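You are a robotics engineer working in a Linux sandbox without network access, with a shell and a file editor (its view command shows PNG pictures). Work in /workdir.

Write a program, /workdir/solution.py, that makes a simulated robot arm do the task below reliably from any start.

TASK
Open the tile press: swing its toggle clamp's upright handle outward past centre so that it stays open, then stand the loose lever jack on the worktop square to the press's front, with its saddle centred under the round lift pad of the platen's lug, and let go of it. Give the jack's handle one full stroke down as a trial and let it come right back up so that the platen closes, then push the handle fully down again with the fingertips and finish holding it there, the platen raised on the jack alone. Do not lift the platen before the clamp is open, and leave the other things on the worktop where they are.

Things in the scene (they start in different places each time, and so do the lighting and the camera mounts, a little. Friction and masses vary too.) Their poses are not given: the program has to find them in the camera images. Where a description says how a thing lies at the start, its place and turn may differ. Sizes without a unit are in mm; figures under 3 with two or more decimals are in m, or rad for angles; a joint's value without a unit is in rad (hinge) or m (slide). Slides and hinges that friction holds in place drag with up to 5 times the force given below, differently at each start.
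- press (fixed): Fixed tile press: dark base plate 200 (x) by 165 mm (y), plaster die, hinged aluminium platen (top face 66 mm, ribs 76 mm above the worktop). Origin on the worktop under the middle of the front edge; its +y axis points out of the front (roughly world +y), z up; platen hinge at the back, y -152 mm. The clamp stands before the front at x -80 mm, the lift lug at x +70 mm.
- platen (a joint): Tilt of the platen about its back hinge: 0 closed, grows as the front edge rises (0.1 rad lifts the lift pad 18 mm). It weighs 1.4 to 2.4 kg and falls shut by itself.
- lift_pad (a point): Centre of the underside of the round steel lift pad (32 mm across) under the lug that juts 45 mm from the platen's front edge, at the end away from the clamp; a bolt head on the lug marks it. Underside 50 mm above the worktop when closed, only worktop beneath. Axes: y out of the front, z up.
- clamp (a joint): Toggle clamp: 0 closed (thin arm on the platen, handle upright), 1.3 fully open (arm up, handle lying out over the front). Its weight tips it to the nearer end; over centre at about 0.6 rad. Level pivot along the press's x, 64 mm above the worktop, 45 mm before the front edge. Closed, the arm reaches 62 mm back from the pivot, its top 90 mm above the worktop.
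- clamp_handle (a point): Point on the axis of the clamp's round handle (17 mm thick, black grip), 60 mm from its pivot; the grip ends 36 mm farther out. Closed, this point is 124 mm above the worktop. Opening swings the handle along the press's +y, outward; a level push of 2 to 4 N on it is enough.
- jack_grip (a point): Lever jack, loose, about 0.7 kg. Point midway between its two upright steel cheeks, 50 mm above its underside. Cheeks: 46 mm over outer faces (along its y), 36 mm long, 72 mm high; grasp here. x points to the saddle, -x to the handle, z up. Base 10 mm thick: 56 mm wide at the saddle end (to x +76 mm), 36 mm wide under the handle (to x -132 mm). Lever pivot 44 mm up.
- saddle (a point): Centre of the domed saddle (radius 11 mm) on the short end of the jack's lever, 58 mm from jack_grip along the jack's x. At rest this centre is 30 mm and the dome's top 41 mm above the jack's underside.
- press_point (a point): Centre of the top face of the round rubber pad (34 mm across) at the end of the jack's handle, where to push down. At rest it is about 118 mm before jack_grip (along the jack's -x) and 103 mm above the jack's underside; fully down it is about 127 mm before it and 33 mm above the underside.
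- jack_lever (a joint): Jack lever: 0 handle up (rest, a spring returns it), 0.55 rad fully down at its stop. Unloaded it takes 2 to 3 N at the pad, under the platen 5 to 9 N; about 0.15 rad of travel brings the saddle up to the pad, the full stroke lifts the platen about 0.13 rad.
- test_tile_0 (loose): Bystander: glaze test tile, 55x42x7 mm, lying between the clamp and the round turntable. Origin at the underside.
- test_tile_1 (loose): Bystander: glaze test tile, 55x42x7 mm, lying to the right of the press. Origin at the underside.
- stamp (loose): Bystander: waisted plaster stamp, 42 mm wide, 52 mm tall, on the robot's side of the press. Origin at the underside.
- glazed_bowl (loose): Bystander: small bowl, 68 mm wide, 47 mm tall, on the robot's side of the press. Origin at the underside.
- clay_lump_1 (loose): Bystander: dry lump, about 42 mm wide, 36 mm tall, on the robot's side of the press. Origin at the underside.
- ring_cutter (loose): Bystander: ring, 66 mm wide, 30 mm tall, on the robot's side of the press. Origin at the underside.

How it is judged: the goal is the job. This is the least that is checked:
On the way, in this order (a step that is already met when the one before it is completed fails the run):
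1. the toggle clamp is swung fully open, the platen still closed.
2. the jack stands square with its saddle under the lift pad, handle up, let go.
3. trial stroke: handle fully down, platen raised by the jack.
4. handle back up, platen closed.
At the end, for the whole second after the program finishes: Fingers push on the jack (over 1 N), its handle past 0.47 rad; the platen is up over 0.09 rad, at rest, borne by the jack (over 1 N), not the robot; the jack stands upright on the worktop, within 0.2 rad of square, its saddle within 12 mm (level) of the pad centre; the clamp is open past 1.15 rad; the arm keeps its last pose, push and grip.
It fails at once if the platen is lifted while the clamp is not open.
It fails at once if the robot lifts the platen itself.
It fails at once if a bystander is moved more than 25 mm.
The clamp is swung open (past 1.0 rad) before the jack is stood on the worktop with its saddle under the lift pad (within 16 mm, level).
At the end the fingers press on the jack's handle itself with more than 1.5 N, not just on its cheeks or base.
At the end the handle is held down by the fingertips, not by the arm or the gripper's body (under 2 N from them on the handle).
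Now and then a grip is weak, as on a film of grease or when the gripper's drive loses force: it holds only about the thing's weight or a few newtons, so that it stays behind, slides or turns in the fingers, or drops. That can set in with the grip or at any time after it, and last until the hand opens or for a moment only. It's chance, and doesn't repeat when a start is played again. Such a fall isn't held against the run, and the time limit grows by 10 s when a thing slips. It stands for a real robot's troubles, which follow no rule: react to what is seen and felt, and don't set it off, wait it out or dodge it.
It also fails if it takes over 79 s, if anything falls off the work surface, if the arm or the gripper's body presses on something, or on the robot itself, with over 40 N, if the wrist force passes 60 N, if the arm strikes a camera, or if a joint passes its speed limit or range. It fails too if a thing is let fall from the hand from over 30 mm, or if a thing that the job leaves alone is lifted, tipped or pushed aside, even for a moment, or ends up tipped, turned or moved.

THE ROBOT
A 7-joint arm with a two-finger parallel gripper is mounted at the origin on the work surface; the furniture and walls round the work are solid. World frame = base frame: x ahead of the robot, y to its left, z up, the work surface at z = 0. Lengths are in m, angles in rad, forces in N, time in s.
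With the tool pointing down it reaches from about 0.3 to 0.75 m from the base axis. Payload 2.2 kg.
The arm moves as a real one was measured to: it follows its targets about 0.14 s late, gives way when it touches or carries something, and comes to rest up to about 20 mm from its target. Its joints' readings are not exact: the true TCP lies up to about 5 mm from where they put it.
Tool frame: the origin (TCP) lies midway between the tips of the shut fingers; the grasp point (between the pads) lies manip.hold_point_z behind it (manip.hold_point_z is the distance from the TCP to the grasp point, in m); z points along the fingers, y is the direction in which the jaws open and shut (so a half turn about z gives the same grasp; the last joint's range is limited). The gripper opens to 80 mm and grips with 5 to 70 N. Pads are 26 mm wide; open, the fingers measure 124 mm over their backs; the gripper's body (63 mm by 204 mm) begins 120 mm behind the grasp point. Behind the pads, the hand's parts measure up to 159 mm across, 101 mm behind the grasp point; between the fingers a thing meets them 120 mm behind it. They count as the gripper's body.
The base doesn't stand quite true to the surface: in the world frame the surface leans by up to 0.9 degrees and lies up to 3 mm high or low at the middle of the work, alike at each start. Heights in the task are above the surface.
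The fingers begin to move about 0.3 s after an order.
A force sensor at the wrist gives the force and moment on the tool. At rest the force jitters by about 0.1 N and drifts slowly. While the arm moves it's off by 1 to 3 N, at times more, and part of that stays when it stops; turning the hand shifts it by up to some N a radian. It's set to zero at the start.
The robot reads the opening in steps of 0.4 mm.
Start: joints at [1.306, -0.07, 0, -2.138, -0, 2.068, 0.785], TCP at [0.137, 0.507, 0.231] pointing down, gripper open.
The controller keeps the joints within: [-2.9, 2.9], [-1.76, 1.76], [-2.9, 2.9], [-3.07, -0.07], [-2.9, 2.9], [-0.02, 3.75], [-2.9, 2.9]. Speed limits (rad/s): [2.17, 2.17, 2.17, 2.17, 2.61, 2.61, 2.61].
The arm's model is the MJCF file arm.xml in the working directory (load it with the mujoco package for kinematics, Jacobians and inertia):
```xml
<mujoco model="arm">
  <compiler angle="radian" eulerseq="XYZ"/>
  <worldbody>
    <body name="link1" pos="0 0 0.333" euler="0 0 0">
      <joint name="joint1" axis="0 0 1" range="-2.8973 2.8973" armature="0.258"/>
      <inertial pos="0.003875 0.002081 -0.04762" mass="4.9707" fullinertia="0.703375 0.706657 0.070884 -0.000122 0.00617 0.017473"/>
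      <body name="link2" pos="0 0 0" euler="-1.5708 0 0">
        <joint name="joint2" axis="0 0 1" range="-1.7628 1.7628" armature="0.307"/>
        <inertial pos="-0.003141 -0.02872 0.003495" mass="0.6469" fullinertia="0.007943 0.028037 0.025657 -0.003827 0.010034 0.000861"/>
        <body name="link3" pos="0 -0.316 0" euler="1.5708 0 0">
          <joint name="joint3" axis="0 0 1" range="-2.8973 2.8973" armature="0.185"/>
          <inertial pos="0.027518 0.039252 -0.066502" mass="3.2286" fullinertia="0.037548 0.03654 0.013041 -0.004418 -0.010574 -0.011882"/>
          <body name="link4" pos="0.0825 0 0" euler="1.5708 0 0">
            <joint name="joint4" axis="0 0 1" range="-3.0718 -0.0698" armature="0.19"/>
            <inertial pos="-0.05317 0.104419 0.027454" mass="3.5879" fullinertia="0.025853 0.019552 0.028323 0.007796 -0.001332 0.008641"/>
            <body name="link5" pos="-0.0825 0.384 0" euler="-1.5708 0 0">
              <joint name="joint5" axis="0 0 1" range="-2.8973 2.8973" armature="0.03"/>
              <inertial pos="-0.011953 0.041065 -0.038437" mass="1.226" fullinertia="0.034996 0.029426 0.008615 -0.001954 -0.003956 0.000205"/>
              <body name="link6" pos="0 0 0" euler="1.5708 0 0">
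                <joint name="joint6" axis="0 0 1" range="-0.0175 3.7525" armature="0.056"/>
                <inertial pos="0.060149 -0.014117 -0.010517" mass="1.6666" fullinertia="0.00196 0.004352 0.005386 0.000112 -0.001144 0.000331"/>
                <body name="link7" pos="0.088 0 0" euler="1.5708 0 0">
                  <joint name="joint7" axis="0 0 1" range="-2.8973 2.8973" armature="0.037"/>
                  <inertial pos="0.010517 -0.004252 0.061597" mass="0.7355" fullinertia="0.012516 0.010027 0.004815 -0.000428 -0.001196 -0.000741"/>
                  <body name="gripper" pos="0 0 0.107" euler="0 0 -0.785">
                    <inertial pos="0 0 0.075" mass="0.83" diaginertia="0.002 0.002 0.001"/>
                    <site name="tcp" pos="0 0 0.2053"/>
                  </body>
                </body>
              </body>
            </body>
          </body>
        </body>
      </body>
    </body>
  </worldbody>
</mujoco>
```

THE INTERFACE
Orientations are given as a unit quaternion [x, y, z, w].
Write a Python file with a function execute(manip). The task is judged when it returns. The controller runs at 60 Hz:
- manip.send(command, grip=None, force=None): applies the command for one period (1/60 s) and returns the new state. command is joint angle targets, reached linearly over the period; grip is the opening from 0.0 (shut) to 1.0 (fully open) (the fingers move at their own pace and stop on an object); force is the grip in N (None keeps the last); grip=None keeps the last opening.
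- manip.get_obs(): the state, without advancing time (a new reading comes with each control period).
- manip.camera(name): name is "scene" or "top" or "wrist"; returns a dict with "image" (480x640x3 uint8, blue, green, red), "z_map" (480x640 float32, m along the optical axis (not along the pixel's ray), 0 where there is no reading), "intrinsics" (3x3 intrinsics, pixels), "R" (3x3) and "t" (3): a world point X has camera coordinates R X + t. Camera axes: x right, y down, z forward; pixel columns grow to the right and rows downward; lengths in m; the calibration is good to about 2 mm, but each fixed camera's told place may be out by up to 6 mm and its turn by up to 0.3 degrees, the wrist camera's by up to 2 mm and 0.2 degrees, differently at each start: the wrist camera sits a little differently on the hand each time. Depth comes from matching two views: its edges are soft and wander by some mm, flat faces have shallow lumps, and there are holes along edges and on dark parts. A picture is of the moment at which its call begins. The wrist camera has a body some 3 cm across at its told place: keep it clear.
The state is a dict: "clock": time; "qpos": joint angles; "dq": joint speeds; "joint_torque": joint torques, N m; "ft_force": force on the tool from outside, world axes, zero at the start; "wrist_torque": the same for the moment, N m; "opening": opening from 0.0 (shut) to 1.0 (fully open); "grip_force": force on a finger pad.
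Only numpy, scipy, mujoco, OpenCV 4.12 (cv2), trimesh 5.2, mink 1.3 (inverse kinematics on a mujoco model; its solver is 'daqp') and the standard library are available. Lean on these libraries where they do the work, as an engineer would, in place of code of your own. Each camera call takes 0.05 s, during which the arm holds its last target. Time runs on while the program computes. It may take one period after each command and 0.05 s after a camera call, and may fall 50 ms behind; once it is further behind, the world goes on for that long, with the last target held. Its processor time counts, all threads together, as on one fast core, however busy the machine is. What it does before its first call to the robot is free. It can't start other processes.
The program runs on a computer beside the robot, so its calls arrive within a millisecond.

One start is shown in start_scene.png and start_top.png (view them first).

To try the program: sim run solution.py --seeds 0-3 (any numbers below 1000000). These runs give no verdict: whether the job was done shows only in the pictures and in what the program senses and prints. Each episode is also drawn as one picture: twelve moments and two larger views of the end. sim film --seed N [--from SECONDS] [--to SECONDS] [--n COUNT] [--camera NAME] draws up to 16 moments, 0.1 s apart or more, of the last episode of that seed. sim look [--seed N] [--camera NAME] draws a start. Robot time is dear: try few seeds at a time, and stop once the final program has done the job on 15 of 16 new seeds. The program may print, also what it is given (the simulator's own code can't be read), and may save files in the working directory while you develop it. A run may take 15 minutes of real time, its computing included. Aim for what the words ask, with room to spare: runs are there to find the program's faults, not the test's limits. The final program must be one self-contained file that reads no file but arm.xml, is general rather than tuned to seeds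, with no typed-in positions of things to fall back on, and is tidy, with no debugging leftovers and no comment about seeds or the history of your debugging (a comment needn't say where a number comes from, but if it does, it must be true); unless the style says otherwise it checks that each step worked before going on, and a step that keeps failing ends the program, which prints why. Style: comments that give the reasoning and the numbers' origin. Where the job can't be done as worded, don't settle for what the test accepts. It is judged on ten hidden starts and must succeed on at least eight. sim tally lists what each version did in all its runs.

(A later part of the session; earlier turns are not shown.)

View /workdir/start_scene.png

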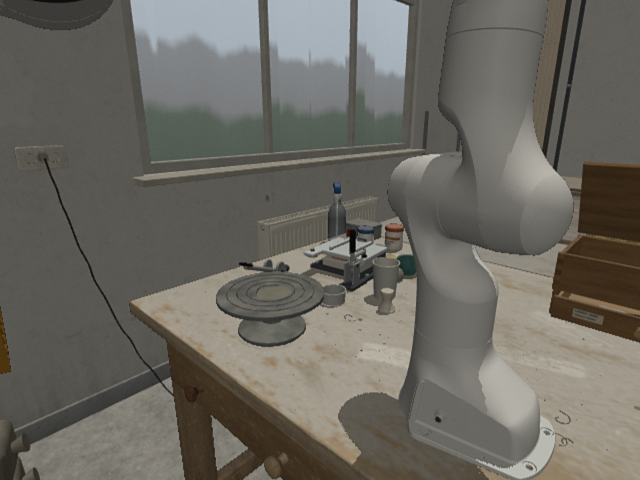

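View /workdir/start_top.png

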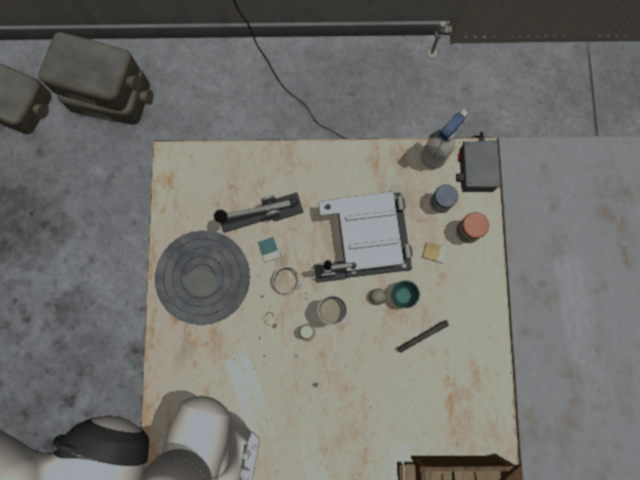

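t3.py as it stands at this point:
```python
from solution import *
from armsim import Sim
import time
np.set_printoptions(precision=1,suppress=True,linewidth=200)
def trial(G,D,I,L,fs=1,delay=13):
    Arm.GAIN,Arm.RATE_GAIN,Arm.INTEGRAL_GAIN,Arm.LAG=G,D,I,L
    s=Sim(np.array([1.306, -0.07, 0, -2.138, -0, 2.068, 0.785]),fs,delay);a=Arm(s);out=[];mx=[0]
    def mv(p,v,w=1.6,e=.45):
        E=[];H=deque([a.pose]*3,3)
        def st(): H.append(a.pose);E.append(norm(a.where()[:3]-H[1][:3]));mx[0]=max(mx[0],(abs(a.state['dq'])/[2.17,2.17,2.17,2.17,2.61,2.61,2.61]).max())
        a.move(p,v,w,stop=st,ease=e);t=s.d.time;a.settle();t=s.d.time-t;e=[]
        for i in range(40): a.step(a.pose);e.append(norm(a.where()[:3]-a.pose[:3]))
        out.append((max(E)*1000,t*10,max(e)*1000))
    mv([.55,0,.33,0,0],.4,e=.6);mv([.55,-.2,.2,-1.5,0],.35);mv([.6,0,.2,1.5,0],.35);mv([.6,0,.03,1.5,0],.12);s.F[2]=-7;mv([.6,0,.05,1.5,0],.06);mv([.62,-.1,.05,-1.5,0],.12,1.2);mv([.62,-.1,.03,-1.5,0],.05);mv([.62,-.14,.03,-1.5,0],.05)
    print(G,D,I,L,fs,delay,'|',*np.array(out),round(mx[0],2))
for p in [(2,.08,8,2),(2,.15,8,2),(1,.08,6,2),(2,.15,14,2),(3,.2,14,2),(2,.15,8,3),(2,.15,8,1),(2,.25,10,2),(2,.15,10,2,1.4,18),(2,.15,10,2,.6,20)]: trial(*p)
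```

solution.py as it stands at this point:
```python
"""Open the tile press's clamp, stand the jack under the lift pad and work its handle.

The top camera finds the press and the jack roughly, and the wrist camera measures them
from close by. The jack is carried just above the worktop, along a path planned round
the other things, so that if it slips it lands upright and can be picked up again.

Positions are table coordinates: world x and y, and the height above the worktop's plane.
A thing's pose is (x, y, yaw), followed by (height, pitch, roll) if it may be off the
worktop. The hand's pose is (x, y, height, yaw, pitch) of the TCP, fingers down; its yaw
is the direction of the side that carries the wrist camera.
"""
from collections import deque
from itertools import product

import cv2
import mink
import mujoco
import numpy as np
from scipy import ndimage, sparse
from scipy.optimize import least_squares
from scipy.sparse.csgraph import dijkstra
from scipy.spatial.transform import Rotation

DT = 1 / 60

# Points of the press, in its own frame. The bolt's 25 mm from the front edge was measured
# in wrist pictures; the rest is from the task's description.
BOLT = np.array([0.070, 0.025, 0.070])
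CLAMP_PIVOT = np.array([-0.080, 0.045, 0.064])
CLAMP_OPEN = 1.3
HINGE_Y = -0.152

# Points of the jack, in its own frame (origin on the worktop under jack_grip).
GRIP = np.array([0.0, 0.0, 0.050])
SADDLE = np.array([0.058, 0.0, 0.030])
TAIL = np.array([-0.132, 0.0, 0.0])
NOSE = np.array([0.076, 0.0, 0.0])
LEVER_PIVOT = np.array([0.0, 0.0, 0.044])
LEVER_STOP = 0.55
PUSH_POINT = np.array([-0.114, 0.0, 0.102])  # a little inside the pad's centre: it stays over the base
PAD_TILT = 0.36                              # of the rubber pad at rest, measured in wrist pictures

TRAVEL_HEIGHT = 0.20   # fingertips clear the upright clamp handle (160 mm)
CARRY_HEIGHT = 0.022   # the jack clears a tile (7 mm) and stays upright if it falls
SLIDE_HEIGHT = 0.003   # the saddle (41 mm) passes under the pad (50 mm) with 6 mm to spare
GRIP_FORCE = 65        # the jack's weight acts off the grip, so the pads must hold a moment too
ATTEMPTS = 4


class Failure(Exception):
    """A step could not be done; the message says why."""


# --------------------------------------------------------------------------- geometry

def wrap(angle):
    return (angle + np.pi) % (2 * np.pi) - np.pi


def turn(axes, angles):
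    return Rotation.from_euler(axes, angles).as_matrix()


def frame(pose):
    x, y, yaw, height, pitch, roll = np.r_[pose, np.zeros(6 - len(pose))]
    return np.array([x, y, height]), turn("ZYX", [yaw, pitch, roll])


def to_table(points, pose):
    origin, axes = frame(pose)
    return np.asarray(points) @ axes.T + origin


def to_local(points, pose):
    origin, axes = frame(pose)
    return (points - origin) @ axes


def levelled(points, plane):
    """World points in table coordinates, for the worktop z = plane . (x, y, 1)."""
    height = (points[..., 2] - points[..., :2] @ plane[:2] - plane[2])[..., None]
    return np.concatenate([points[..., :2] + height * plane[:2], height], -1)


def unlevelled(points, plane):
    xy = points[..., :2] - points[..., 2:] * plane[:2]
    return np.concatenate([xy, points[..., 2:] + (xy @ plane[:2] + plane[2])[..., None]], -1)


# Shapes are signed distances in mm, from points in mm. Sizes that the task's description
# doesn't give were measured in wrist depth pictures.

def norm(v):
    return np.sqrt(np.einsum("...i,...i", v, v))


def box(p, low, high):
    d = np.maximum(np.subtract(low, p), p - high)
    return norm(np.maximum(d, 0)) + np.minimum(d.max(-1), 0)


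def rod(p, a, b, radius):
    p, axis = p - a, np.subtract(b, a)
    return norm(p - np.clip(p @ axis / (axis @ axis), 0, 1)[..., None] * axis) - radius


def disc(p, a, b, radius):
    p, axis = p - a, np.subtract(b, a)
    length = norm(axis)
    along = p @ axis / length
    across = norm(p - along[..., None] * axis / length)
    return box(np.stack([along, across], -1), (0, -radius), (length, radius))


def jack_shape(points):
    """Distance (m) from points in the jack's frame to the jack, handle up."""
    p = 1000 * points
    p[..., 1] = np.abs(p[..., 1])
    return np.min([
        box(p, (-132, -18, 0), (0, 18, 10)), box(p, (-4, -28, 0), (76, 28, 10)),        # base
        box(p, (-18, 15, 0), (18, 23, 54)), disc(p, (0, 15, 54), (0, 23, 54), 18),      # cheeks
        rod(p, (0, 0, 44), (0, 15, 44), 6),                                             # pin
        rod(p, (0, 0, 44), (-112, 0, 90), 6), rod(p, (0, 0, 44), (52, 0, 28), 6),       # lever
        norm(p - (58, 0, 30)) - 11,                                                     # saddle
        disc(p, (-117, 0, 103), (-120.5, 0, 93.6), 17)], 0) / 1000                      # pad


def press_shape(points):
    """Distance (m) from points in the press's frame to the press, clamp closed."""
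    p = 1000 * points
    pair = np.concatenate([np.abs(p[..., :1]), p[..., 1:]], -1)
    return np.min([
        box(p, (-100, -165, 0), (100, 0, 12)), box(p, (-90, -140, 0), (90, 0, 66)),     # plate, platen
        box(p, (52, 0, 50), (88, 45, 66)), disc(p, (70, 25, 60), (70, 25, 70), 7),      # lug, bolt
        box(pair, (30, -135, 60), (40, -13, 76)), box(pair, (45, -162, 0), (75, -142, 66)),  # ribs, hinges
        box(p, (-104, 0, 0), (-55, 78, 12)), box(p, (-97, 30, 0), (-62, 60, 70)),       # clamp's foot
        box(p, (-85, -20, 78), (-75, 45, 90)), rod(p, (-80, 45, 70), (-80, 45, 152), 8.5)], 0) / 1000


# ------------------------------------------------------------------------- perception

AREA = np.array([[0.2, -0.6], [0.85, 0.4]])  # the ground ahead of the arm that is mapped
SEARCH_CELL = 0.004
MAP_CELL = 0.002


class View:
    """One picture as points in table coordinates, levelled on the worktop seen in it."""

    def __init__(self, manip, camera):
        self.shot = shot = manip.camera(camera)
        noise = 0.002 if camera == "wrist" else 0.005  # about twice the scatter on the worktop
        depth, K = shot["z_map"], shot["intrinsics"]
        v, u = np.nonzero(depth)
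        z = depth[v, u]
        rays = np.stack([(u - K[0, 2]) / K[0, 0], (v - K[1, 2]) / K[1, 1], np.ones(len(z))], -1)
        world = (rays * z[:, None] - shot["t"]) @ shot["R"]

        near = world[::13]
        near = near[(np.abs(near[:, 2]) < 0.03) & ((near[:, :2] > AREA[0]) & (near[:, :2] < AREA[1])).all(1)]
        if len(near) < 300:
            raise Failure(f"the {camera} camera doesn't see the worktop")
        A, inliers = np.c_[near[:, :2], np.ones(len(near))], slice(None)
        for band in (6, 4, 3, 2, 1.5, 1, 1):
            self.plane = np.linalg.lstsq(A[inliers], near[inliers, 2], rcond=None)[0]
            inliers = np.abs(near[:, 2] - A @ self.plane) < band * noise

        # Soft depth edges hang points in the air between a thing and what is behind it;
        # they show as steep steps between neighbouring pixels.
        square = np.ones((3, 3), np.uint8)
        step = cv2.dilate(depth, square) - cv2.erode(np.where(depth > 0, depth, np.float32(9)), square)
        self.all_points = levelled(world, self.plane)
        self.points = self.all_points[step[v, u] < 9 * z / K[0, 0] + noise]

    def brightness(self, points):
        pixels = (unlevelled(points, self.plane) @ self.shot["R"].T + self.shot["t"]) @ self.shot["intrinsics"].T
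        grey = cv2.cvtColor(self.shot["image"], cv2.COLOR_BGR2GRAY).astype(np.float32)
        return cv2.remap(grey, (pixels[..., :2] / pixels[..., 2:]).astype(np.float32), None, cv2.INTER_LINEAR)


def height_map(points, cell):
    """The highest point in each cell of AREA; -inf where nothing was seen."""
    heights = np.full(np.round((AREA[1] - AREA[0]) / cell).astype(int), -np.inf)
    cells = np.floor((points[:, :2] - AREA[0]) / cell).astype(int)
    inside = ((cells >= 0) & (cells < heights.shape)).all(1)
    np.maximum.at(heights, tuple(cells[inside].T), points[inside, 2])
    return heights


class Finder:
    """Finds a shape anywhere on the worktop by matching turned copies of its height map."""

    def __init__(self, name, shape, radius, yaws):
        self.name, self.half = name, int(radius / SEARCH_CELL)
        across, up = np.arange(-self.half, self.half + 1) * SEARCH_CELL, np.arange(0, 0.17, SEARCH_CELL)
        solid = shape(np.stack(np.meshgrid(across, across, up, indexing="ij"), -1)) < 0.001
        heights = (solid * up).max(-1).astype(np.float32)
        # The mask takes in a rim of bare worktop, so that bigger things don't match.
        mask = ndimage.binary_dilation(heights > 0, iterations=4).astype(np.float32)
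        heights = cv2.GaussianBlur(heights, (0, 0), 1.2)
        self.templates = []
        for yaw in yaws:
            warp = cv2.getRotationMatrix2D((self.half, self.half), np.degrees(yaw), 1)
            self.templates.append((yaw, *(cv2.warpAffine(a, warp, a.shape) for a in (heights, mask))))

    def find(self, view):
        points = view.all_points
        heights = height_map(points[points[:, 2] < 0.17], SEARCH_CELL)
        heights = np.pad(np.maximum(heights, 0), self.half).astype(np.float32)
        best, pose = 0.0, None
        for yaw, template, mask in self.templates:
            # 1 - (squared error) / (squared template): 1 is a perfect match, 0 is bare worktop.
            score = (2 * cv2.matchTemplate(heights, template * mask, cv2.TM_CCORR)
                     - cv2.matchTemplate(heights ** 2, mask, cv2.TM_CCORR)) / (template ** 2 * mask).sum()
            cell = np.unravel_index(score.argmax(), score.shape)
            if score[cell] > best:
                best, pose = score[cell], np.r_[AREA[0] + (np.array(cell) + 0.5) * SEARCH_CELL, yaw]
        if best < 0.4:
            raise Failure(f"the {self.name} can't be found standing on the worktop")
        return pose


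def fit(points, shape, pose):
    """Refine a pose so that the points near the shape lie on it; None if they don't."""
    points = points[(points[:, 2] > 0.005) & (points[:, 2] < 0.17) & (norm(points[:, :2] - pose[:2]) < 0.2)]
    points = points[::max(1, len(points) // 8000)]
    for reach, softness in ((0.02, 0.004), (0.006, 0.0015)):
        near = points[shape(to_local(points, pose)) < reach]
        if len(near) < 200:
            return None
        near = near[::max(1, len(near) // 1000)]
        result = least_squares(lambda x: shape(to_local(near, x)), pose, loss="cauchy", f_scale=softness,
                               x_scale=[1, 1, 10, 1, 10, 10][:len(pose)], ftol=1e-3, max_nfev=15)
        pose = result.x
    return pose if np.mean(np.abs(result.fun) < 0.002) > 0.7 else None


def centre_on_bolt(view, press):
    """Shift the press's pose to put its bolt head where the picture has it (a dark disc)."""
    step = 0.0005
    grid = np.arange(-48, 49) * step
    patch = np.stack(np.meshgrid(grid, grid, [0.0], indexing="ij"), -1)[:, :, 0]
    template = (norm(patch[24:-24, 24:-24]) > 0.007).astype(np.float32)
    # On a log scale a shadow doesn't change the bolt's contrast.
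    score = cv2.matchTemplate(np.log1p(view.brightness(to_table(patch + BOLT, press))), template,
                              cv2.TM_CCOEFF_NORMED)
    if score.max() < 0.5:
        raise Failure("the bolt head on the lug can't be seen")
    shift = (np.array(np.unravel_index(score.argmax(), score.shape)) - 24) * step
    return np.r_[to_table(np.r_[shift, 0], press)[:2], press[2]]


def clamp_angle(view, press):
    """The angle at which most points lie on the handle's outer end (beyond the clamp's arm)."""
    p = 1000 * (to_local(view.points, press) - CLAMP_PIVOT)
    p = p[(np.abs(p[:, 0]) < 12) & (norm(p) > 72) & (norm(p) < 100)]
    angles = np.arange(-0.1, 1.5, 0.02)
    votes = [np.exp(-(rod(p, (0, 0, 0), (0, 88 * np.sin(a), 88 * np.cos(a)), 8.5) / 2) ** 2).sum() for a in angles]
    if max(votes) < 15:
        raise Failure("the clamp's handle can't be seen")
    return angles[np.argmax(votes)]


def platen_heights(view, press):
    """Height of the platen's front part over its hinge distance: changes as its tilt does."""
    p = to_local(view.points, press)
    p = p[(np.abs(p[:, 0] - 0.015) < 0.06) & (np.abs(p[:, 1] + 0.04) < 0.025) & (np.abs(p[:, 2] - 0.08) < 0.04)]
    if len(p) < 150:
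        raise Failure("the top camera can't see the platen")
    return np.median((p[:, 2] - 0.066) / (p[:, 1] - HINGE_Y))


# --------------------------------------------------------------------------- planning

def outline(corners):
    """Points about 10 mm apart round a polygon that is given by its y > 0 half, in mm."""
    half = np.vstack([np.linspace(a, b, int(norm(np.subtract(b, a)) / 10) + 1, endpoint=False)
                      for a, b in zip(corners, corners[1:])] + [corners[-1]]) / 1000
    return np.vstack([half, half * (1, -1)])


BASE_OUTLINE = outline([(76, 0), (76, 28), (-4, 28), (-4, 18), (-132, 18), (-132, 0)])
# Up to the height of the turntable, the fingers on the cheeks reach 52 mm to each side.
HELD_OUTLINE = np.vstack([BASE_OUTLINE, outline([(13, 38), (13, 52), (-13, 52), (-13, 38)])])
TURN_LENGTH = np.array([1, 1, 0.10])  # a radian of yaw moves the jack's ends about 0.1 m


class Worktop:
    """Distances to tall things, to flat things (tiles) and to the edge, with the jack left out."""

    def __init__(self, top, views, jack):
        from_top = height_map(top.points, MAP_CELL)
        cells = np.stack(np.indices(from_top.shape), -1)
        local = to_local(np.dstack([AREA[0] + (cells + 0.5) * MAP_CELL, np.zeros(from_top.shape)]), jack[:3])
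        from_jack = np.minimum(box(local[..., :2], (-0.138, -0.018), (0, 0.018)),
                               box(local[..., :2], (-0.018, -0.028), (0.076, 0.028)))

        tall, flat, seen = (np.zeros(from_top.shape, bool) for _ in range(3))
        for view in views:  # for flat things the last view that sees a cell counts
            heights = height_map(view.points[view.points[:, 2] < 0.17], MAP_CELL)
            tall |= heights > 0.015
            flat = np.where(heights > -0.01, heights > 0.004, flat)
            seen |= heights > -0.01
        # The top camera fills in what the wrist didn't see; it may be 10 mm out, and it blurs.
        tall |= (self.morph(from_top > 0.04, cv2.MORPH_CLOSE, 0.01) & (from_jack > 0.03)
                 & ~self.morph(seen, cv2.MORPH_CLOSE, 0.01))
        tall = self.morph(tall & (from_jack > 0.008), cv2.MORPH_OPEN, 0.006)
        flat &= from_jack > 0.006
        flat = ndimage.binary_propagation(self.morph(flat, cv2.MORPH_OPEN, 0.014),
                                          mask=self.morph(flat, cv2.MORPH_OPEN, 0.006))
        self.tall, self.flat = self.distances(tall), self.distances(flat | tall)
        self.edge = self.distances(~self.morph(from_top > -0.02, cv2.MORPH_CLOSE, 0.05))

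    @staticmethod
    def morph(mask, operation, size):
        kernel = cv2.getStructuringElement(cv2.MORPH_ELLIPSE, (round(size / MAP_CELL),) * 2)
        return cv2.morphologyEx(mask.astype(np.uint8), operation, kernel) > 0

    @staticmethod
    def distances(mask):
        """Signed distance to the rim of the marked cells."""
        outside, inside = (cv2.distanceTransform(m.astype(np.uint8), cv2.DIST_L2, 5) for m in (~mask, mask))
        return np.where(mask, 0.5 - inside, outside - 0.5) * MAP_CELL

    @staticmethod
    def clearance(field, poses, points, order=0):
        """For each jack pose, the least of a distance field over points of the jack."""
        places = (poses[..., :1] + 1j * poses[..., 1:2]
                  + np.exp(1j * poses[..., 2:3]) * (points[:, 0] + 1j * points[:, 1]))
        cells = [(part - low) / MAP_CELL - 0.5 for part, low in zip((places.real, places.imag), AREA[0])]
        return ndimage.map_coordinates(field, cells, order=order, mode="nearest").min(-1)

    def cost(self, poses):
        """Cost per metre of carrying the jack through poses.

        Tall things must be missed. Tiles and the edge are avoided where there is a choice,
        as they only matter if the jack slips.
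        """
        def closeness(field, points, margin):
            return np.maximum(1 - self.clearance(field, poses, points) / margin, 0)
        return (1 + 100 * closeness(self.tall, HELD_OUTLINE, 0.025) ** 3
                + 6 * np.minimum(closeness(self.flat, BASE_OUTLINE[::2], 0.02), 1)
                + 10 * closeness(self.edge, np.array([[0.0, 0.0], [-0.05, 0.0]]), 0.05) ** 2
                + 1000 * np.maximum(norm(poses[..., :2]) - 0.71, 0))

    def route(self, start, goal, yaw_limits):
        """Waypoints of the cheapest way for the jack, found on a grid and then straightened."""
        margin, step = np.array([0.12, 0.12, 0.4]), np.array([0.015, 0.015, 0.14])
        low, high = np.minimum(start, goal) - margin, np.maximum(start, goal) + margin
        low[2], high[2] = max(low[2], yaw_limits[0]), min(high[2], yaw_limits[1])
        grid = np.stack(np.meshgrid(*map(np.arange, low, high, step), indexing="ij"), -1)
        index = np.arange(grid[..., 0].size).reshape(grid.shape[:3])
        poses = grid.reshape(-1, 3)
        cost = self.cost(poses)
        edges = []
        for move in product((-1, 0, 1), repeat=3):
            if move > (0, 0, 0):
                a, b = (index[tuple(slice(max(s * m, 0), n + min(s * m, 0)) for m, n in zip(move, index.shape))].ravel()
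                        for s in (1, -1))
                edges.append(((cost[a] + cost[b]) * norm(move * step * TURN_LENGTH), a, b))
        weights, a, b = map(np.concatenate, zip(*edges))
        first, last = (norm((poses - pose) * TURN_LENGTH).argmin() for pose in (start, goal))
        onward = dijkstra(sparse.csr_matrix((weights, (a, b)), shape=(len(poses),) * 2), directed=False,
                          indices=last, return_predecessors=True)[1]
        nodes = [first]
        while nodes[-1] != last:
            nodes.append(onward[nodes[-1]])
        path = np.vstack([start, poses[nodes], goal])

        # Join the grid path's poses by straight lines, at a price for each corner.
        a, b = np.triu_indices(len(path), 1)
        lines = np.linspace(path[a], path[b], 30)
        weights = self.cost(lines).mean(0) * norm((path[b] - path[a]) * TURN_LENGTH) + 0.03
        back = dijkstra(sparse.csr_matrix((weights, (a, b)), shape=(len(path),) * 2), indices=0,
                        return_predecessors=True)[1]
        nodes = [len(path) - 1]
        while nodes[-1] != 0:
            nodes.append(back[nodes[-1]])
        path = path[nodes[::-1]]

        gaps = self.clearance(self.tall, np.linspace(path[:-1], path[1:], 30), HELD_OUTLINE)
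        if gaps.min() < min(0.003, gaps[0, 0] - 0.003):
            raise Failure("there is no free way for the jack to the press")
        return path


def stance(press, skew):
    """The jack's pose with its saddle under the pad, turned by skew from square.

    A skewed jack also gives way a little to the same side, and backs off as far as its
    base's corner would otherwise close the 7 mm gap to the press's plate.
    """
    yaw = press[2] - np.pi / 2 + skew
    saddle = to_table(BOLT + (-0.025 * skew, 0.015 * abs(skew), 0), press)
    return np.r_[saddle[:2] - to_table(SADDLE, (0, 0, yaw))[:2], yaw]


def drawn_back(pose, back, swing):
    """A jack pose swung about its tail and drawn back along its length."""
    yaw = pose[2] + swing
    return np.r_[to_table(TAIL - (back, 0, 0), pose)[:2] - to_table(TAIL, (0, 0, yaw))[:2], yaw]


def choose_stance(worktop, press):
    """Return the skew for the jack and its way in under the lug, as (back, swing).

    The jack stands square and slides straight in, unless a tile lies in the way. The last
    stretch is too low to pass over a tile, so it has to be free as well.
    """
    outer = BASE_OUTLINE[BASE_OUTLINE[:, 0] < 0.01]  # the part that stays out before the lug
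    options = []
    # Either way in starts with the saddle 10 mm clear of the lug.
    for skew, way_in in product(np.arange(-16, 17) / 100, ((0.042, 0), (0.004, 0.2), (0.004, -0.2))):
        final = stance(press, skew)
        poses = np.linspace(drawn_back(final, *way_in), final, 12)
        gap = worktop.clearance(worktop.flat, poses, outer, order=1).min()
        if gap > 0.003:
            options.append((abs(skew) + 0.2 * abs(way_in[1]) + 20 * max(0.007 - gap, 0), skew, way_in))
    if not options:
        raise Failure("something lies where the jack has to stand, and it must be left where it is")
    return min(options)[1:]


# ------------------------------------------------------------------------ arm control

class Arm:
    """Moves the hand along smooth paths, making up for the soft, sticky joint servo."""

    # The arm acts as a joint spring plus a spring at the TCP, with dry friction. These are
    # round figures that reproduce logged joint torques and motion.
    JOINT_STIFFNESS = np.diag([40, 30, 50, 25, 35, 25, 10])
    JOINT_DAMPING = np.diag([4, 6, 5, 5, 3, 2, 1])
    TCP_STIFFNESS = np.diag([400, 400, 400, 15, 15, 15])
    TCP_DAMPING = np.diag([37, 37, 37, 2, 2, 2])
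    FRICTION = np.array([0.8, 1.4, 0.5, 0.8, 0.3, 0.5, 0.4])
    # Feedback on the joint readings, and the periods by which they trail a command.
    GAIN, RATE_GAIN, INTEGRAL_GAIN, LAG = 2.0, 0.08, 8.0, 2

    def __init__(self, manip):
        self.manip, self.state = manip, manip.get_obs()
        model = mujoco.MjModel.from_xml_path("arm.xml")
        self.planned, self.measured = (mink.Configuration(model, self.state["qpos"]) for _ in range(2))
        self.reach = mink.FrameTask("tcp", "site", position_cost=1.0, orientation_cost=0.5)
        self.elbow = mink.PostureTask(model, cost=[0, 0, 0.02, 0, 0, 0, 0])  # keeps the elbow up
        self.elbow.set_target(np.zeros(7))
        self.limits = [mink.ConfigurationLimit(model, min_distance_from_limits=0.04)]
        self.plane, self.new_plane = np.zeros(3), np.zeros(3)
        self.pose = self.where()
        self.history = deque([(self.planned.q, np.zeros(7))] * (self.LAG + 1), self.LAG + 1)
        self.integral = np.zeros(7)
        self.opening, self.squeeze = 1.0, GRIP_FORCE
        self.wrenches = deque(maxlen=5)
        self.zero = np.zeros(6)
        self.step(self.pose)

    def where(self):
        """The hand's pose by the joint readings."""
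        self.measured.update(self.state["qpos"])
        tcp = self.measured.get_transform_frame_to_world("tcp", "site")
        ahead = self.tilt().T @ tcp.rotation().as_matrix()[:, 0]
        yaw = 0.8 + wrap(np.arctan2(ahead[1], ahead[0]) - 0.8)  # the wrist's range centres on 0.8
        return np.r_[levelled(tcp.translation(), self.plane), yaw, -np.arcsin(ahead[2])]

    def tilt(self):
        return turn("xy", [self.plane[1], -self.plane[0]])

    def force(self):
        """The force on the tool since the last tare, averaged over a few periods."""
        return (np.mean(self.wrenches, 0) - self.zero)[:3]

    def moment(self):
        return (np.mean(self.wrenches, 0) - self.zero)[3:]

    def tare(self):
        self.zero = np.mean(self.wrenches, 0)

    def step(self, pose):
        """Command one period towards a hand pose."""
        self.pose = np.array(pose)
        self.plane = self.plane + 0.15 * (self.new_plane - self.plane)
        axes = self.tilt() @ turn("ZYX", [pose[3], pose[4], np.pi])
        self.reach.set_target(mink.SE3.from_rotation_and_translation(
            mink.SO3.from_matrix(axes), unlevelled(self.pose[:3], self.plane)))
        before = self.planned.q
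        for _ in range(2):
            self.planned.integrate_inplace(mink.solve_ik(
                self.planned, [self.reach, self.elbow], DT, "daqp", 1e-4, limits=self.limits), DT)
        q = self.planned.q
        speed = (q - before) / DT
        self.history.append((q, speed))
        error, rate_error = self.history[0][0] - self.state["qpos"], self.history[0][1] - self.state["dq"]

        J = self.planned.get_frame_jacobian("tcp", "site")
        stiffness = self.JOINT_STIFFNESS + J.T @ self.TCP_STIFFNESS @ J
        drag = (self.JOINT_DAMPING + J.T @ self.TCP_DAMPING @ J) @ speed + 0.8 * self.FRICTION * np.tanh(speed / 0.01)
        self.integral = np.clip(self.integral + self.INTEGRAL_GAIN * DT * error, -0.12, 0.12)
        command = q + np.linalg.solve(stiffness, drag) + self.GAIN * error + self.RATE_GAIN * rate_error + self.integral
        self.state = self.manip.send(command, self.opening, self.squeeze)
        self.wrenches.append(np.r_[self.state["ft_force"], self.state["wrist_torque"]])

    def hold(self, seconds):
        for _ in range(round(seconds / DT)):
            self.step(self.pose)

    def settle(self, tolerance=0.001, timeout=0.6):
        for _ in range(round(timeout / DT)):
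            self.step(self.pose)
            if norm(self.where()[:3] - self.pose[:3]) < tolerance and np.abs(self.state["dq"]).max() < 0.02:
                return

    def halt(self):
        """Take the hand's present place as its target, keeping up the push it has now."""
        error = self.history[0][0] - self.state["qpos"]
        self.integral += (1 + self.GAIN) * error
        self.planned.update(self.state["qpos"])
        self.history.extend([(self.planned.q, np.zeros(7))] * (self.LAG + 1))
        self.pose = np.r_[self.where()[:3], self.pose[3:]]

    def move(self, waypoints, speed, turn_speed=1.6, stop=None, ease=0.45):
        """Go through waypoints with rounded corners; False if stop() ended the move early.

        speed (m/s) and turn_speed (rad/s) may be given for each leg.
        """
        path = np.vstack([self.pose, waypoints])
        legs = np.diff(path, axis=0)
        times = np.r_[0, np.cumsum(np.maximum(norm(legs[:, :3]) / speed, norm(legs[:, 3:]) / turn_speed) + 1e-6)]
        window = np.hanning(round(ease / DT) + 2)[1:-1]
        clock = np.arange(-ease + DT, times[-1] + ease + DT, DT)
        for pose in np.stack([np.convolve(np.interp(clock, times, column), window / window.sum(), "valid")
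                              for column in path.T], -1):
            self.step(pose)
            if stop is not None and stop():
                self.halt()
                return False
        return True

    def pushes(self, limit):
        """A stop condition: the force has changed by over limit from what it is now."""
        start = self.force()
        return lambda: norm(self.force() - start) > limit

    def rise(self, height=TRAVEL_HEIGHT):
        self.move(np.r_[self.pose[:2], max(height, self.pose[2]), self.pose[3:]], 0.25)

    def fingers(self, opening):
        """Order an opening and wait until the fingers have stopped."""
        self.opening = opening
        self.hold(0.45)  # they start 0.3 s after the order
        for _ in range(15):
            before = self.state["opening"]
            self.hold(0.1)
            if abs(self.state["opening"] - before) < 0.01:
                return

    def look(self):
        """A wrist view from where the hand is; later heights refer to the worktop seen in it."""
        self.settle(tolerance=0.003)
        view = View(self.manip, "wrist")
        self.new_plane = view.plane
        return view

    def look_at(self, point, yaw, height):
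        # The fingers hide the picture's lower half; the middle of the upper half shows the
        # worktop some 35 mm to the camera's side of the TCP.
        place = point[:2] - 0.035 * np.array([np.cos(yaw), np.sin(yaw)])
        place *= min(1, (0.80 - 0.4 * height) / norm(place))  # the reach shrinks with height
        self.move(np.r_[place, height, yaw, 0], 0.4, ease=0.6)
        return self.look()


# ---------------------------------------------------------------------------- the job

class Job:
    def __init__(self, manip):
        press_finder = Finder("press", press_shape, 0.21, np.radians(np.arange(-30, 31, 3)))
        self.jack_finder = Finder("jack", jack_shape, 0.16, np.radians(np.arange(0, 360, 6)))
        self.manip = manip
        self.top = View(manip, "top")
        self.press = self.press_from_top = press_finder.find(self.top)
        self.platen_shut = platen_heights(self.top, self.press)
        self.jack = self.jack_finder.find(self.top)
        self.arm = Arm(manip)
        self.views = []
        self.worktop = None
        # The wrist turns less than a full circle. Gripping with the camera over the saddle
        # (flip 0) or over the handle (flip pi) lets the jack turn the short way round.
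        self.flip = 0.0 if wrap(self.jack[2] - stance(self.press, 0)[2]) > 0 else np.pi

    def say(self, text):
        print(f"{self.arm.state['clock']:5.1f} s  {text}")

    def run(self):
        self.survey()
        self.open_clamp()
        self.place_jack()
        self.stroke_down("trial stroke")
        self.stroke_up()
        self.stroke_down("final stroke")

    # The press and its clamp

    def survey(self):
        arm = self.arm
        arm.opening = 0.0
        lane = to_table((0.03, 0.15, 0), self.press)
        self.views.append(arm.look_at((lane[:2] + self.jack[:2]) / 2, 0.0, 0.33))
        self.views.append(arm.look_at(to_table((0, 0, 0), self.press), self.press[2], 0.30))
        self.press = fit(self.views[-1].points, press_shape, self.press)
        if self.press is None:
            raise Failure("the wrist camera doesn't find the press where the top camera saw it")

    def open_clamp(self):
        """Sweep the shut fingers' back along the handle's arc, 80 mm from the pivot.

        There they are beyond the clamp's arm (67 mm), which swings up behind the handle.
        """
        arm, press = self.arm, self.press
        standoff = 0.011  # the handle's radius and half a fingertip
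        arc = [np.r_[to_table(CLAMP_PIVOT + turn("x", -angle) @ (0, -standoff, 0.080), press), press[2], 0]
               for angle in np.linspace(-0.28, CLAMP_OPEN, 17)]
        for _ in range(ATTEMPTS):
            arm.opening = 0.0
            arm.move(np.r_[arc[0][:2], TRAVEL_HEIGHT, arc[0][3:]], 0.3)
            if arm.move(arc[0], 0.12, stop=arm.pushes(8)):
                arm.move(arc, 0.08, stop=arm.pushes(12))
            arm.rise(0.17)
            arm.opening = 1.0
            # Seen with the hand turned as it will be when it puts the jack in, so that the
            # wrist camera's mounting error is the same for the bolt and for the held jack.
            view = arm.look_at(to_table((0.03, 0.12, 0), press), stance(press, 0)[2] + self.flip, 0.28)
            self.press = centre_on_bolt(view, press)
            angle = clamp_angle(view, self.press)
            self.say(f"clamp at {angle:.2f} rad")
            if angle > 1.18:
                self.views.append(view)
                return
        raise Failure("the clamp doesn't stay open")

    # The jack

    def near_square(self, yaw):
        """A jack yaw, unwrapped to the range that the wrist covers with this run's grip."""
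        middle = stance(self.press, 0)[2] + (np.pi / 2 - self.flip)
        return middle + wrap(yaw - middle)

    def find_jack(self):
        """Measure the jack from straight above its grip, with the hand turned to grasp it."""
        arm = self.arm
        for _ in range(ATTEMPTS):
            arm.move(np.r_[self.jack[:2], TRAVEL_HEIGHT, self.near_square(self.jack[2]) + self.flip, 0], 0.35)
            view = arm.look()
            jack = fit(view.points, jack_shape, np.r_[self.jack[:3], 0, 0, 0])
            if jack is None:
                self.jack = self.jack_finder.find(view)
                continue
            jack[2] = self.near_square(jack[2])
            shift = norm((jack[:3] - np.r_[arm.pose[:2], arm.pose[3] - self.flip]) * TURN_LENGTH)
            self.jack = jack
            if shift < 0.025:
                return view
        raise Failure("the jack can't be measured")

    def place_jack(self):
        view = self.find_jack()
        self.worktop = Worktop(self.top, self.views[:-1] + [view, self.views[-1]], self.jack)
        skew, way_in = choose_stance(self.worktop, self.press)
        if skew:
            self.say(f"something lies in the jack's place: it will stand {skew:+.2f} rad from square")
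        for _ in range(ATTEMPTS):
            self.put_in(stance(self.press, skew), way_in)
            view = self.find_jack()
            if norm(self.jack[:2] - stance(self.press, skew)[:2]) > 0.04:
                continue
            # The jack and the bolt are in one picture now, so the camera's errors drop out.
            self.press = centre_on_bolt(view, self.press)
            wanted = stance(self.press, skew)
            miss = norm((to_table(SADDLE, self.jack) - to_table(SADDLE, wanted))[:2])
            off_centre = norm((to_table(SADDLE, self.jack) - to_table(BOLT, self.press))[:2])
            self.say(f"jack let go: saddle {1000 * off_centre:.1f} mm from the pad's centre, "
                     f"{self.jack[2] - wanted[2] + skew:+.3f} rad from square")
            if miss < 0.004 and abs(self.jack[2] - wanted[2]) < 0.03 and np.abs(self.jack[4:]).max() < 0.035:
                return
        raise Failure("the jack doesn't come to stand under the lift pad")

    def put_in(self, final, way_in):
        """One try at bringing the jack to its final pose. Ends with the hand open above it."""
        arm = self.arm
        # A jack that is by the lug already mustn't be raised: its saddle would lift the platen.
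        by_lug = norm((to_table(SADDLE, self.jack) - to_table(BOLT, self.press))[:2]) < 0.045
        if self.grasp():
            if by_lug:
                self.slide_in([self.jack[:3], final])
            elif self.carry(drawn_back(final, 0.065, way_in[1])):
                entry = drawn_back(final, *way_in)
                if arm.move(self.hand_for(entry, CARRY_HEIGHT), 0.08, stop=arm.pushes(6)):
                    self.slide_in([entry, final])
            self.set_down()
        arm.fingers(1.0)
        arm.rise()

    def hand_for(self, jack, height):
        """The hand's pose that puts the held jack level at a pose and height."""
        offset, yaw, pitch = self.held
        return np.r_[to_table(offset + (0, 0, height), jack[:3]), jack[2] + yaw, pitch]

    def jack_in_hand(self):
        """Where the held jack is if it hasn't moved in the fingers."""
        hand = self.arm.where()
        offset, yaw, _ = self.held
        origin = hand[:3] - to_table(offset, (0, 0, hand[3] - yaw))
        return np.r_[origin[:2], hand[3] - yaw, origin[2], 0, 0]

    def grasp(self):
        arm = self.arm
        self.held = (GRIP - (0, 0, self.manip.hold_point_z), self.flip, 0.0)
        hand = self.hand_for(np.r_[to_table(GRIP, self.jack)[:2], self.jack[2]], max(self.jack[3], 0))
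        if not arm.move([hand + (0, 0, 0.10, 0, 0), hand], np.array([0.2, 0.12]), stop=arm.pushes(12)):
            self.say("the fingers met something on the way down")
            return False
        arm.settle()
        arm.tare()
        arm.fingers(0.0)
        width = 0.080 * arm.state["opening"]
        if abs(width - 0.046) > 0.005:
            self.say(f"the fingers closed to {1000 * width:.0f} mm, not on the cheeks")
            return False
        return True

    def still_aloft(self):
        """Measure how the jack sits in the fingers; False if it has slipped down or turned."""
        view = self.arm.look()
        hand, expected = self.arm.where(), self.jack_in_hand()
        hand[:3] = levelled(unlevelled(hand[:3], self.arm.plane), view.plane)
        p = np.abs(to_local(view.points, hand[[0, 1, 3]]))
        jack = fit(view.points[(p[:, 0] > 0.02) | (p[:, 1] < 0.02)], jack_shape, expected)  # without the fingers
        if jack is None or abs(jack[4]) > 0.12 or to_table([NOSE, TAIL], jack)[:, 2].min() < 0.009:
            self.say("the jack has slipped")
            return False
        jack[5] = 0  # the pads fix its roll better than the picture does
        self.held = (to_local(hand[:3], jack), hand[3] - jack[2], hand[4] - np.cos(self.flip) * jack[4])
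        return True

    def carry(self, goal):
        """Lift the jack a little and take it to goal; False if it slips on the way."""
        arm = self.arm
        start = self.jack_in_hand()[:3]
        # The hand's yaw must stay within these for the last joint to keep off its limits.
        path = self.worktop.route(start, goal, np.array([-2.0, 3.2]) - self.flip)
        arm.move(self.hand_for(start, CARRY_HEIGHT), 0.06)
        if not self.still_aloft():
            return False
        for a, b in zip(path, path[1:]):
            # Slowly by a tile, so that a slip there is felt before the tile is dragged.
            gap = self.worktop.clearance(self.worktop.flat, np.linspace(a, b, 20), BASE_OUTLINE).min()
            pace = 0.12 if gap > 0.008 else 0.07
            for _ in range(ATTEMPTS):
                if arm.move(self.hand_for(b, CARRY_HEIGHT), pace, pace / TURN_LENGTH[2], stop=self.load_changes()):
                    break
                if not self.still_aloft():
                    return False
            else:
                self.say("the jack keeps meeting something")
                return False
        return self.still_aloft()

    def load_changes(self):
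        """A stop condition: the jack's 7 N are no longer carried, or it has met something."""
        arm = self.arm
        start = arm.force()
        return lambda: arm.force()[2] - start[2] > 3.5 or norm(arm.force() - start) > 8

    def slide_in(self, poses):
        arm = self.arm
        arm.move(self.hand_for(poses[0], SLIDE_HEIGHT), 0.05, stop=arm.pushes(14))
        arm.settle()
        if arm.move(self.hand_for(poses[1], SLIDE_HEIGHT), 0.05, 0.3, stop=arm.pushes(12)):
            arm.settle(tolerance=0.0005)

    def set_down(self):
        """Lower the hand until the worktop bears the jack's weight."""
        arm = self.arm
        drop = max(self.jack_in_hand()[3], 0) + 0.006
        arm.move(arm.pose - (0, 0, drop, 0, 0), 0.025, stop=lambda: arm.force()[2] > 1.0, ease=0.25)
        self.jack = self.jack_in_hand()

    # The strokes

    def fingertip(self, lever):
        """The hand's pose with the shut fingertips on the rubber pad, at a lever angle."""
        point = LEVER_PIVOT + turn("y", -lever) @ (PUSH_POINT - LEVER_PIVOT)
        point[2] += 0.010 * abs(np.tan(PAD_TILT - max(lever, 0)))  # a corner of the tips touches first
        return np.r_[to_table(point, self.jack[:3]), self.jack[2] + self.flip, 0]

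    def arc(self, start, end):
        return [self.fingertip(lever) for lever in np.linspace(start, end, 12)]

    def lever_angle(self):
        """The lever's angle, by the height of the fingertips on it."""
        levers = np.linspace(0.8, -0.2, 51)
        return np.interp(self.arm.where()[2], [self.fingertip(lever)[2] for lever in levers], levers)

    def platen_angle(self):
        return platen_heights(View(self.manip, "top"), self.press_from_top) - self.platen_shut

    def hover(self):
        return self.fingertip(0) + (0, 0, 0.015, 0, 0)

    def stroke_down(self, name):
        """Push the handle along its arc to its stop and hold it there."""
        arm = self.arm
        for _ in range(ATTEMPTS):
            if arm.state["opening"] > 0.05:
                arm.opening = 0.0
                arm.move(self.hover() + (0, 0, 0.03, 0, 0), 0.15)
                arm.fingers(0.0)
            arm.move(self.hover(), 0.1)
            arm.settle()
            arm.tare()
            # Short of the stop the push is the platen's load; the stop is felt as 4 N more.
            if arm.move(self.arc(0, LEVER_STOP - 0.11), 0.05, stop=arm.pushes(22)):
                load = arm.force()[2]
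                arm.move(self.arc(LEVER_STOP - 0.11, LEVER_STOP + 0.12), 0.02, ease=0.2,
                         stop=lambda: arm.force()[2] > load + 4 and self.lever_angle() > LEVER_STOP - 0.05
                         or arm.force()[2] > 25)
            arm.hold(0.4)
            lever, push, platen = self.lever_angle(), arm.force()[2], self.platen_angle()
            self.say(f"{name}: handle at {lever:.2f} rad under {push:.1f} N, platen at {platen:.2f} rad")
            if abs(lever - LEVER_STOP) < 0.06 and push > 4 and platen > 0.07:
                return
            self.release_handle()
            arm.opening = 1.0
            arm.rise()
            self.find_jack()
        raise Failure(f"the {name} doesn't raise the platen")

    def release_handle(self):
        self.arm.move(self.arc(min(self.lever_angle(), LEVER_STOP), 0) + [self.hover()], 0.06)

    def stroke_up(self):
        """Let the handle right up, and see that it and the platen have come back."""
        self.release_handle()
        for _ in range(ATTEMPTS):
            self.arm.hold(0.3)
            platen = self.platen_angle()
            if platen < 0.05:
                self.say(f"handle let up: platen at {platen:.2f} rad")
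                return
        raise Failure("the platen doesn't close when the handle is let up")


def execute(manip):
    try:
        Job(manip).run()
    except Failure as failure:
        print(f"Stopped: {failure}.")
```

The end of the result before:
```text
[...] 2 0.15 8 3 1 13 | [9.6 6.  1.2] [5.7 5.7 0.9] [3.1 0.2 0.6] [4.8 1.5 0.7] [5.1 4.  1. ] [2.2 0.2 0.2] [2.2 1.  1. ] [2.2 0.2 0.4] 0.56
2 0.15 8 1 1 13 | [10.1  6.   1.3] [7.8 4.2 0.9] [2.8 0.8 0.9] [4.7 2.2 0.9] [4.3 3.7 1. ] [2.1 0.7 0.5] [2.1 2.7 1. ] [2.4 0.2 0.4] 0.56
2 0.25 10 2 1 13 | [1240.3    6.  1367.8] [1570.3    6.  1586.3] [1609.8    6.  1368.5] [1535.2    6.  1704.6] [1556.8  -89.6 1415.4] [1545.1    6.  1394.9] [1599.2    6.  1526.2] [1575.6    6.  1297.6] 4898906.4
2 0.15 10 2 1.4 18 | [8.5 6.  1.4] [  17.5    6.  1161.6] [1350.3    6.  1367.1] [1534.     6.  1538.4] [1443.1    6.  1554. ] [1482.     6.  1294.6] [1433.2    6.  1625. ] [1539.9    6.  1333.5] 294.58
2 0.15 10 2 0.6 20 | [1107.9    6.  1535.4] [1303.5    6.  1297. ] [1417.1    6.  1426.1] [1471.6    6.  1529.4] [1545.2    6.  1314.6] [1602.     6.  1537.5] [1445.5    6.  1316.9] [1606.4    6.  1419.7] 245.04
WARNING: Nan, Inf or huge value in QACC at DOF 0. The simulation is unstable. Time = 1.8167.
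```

```bash
cd /workdir; sed -i '$d' t3.py; echo 'for p in [(2,.08,10,2,.6,20),(2,.05,10,2,.6,20),(2,.08,10,2,1,26),(2,.05,10,2,1,26),(2,.06,10,2,1,13),(1.6,.06,10,2,1,13),(1.6,.06,10,2,1,26)]: trial(*p)' >> t3.py; python t3.py 2>&1 | cut -c1-220; rm -f MUJOCO_LOG.TXT
```

```text
2 0.08 10 2 0.6 20 | [7.7 6.  0.5] [7.  5.3 0.5] [3.1 3.  0.2] [4.4 5.2 0.9] [6.  3.5 1. ] [1.7 0.8 0.8] [2.6 1.5 1. ] [2.  0.2 0.9] 0.56
2 0.05 10 2 0.6 20 | [8. 6. 1.] [7.2 5.8 0.9] [3.6 3.5 0.4] [5.3 4.5 0.9] [5.8 2.7 0.9] [1.4 0.8 0.6] [2.9 2.5 0.9] [1.6 0.2 1.2] 0.57
2 0.08 10 2 1 26 | [10.4  6.   0.4] [7.5 6.  1.3] [4.  3.5 0.9] [5.7 6.  1.5] [6.9 3.2 1. ] [1.6 0.2 0.6] [3.7 1.  0.9] [2.4 0.2 0.2] 0.57
2 0.05 10 2 1 26 | [10.8  6.   0.8] [8.  6.  1.2] [5.3 1.8 0.9] [6.3 6.  1.3] [6.6 0.8 1.4] [3.6 2.3 1. ] [4.4 0.7 1.2] [2.7 0.2 1.1] 0.6
2 0.06 10 2 1 13 | [7.4 6.  1.6] [5.3 6.  1.3] [2.9 3.8 0.9] [4.3 3.7 0.9] [5.2 1.2 1. ] [1.7 0.2 0.3] [2.3 0.2 0.9] [2.7 0.2 0.5] 0.55
1.6 0.06 10 2 1 13 | [8.1 6.  1.7] [5.9 6.  1.7] [3.4 2.8 0.8] [3.9 6.  1. ] [6.5 3.7 0.9] [1.1 0.2 0.6] [2.8 0.5 0.9] [2.5 0.2 0.4] 0.55
1.6 0.06 10 2 1 26 | [11.5  6.   1.9] [7.9 6.  1.8] [4.9 3.2 0.8] [6.7 6.  1.7] [6.7 6.  1.7] [2.9 2.5 0.9] [4.7 2.  0.9] [3.3 2.3 0.8] 0.57
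```

```bash
cd /workdir; sed -i 's/= 2.0, 0.08, 8.0, 2/= 2.0, 0.07, 9.0, 2/' solution.py
cat > show.py <<'E'
from solution import *
class Fake:
    def __init__(s,c): s.c=c
    def camera(s,n): return s.c
def drawmap(w,paths=(),extra=()):
    im=np.full(w.tall.shape+(3,),200,'uint8');im[w.edge<0]=(90,60,60);im[w.flat<0]=(160,160,0);im[w.tall<0]=(30,30,30);im=cv2.resize(im,None,fx=2,fy=2,interpolation=0)
    def dr(p,c):
        P=to_table(np.array([(76,28,0),(-4,28,0),(-4,18,0),(-132,18,0),(-132,-18,0),(-4,-18,0),(-4,-28,0),(76,-28,0)])/1000,p[:3])[:,:2];cv2.polylines(im,[((P-AREA[0])*1000)[:,::-1].astype('i4')],True,c)
    for path in paths:
        for a,b in zip(path,path[1:]):
            for p in np.linspace(a,b,6): dr(p,(150,150,255))
        for p in path: dr(p,(0,0,255))
        dr(path[0],(255,0,0))
    for p in extra: dr(p,(0,140,0))
    return im[::-1,::-1][60:520,180:760].copy()
E
cat > t4.py <<'E'
from show import *
import pickle,glob,time
np.set_printoptions(precision=3,suppress=True,linewidth=200)
pf = Finder("press", press_shape, 0.21, np.radians(np.arange(-30, 31, 3)));jf=Finder("jack", jack_shape, 0.16, np.radians(np.arange(0, 360, 6)))
ims=[]
for f in sorted(glob.glob('d/c1*')):
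    d=pickle.load(open(f,'rb'));top=View(Fake(d['top']),'top');t=time.time();V=[View(Fake(c),'wrist') for c,o in d['views']];print('view',(time.time()-t)/4)
    p0=pf.find(top);print(platen_heights(top,p0));t=time.time();p=fit(V[1].points,press_shape,p0);print(p,time.time()-t,centre_on_bolt(V[2],p),clamp_angle(V[1],p));p=centre_on_bolt(V[2],p)
    t=time.time();j=fit(V[0].points,jack_shape,np.r_[jf.find(top),0,0,0]);print(j,time.time()-t,jf.find(V[0]))
    t=time.time();w=Worktop(top,V,j);print('map',time.time()-t);sk,wi=choose_stance(w,p);print(sk,wi,time.time()-t)
    fin=stance(p,sk);j[2]=fin[2]+wrap(j[2]-fin[2]);flip=0 if j[2]>fin[2] else np.pi
    path=w.route(j[:3],drawn_back(fin,.065,wi[1]),np.array([-2,3.2])-flip);print(path,time.time()-t);ims.append(drawmap(w,[path],[fin]))
cv2.imwrite('m.png',np.hstack(ims))
E
OMP_NUM_THREADS=1 python t4.py
```

View /workdir/m.png

```text
view 0.1243901252746582
0.009023559610463834
[ 0.555 -0.27  -0.141] 0.0815582275390625 [ 0.556 -0.271 -0.141] 0.020000000000000018
[ 0.55   0.137  3.015 -0.     0.002  0.001] 0.22845768928527832 [ 0.502 -0.326  4.922]
map 0.1527550220489502
0.0 (0.042, 0) 0.17897701263427734
[[ 0.55   0.137 -3.269]
 [ 0.565  0.136 -3.249]
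 [ 0.595  0.106 -3.109]
 [ 0.647 -0.134 -1.712]] 0.4727663993835449
view 0.08449727296829224
0.014266528277748377
[ 0.589 -0.211 -0.08 ] 0.07792186737060547 [ 0.589 -0.211 -0.08 ] 0.020000000000000018
[ 0.555  0.033  1.011 -0.     0.001 -0.006] 0.23429274559020996 [0.55  0.034 1.047]
map 0.14889311790466309
-0.16 (0.042, 0) 0.17478132247924805
[[ 0.555  0.033  1.011]
 [ 0.585  0.035  0.94 ]
 [ 0.66   0.035  0.24 ]
 [ 0.705  0.005 -1.02 ]
 [ 0.705 -0.07  -1.72 ]
 [ 0.694 -0.07  -1.811]] 0.2855658531188965
```

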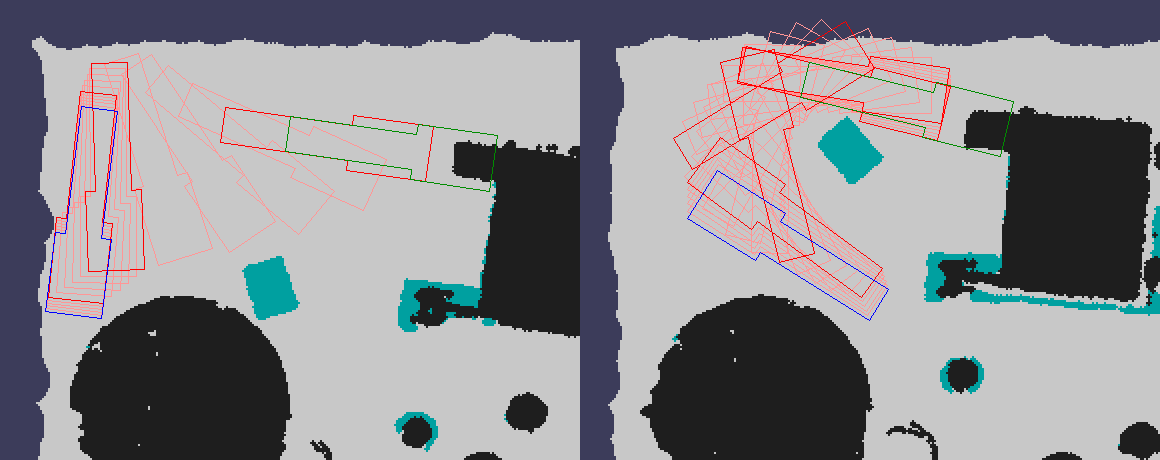

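```bash
cd /workdir; python - <<'E'
s=open('solution.py').read()
s=s.replace('''    def find(self, view):
        points = view.all_points
''','''    def find(self, view, near=None):
        points = view.all_points
        if near is not None:
            points = points[norm(points[:, :2] - near[:2]) < 0.2]
''').replace("self.jack_finder.find(view)","self.jack_finder.find(view, near=self.jack)")
open('solution.py','w').write(s)
E
cat > tail.py <<'E'

import pickle,time,traceback,sys
class Tap:
    def __init__(s,m): s.m=m;s.hold_point_z=m.hold_point_z;s.shots=[];s.log=[];s.arm=None
    def get_obs(s): return s.m.get_obs()
    def camera(s,n): c=s.m.camera(n);s.shots.append((s.m.get_obs()['clock'],n,c));return c
    def send(s,*a):
        o=s.m.send(*a);f=sys._getframe(1);arm=f.f_locals['self'];names=[]
        while f and f.f_code.co_name!='execute': names.append(f.f_code.co_name);f=f.f_back
        s.log.append((o,arm.pose.copy(),arm.where(),names[1:]));return o
def execute(manip):
    t=Tap(manip);D={}
    r0=Worktop.route
    def route(s,*a): p=r0(s,*a);D.setdefault('paths',[]).append(p);D['w']=dict(tall=s.tall,flat=s.flat,edge=s.edge);return p
    Worktop.route=route
    a0=Job.still_aloft
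    def al(s): r=a0(s);s.say(f'held {r} {(s.held[0]*1000).round(1)} {s.held[1]:.3f} {s.held[2]:.3f} h={s.jack_in_hand()[3]:.4f} F={s.arm.force().round(1)} M={s.arm.moment().round(2)}');return r
    Job.still_aloft=al
    try: j=Job(t);j.run()
    except Failure as e: print('Stopped',e)
    except Exception: print(traceback.format_exc())
    D.update(log=t.log,shots=t.shots);f=f'd/r_{time.time():.2f}.pkl';pickle.dump(D,open(f,'wb'));print(f)
E
cat > mk.sh <<'E'
cat solution.py tail.py > dev.py
E
sh mk.sh; sim run dev.py --seeds 2,4
```

```text
seed 2: ran (42.37 s, 1.77 s of it while the program computed)
  peaks (forces smoothed over 0.04 s; joint_speed as a share of its limit): {'wrist_N': 12.7, 'joint_speed': 0.77}
  printed:
     11.1 s  clamp at 1.30 rad
     18.7 s  held True [ 2.1 -1.1 30.6] 3.149 0.003 h=0.0213 F=[-0.1  0.1 -7.5] M=[ 0.08  0.08 -0.  ]
     22.4 s  held True [ 2.3 -1.  30.6] 3.151 0.003 h=0.0217 F=[ 0.5  0.7 -7.3] M=[-0.11 -0.03  0.  ]
     28.4 s  jack let go: saddle 3.2 mm from the pad's centre, +0.006 rad from square
     34.8 s  trial stroke: handle at 0.56 rad under 12.5 N, platen at 0.13 rad
     37.1 s  handle let up: platen at -0.01 rad
     40.9 s  final stroke: handle at 0.56 rad under 12.1 N, platen at 0.12 rad
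    d/r_1799216942.67.pkl
seed 4: ran (50.4 s, 1.58 s of it while the program computed)
  peaks (forces smoothed over 0.04 s; joint_speed as a share of its limit): {'wrist_N': 12.98, 'joint_speed': 0.74}
  printed:
     11.1 s  clamp at 1.30 rad
     18.0 s  the jack has slipped
     18.0 s  held False [ 0.   0.  31.1] 3.142 0.000 h=0.0241 F=[ 0.1  0.1 -0.6] M=[ 0.    0.01 -0.  ]
     25.0 s  held True [ 2.8 -0.9 31.5] 3.142 -0.001 h=0.0202 F=[-0.4  0.  -7.1] M=[0.1  0.01 0.  ]
     28.7 s  held True [ 2.7 -0.1 31.6] 3.143 -0.004 h=0.0217 F=[-0.8 -0.2 -6.8] M=[-0.22  0.08  0.02]
     35.8 s  jack let go: saddle 2.6 mm from the pad's centre, +0.004 rad from square
     42.6 s  trial stroke: handle at 0.59 rad under 12.9 N, platen at 0.14 rad
     44.9 s  handle let up: platen at -0.00 rad
     48.9 s  final stroke: handle at 0.59 rad under 12.6 N, platen at 0.13 rad
    d/r_1799216962.29.pkl
seed 2 drawn, picture: /workdir/pics/film_30_2.png
seed 4 drawn, picture: /workdir/pics/film_30_4.png
2 run
```

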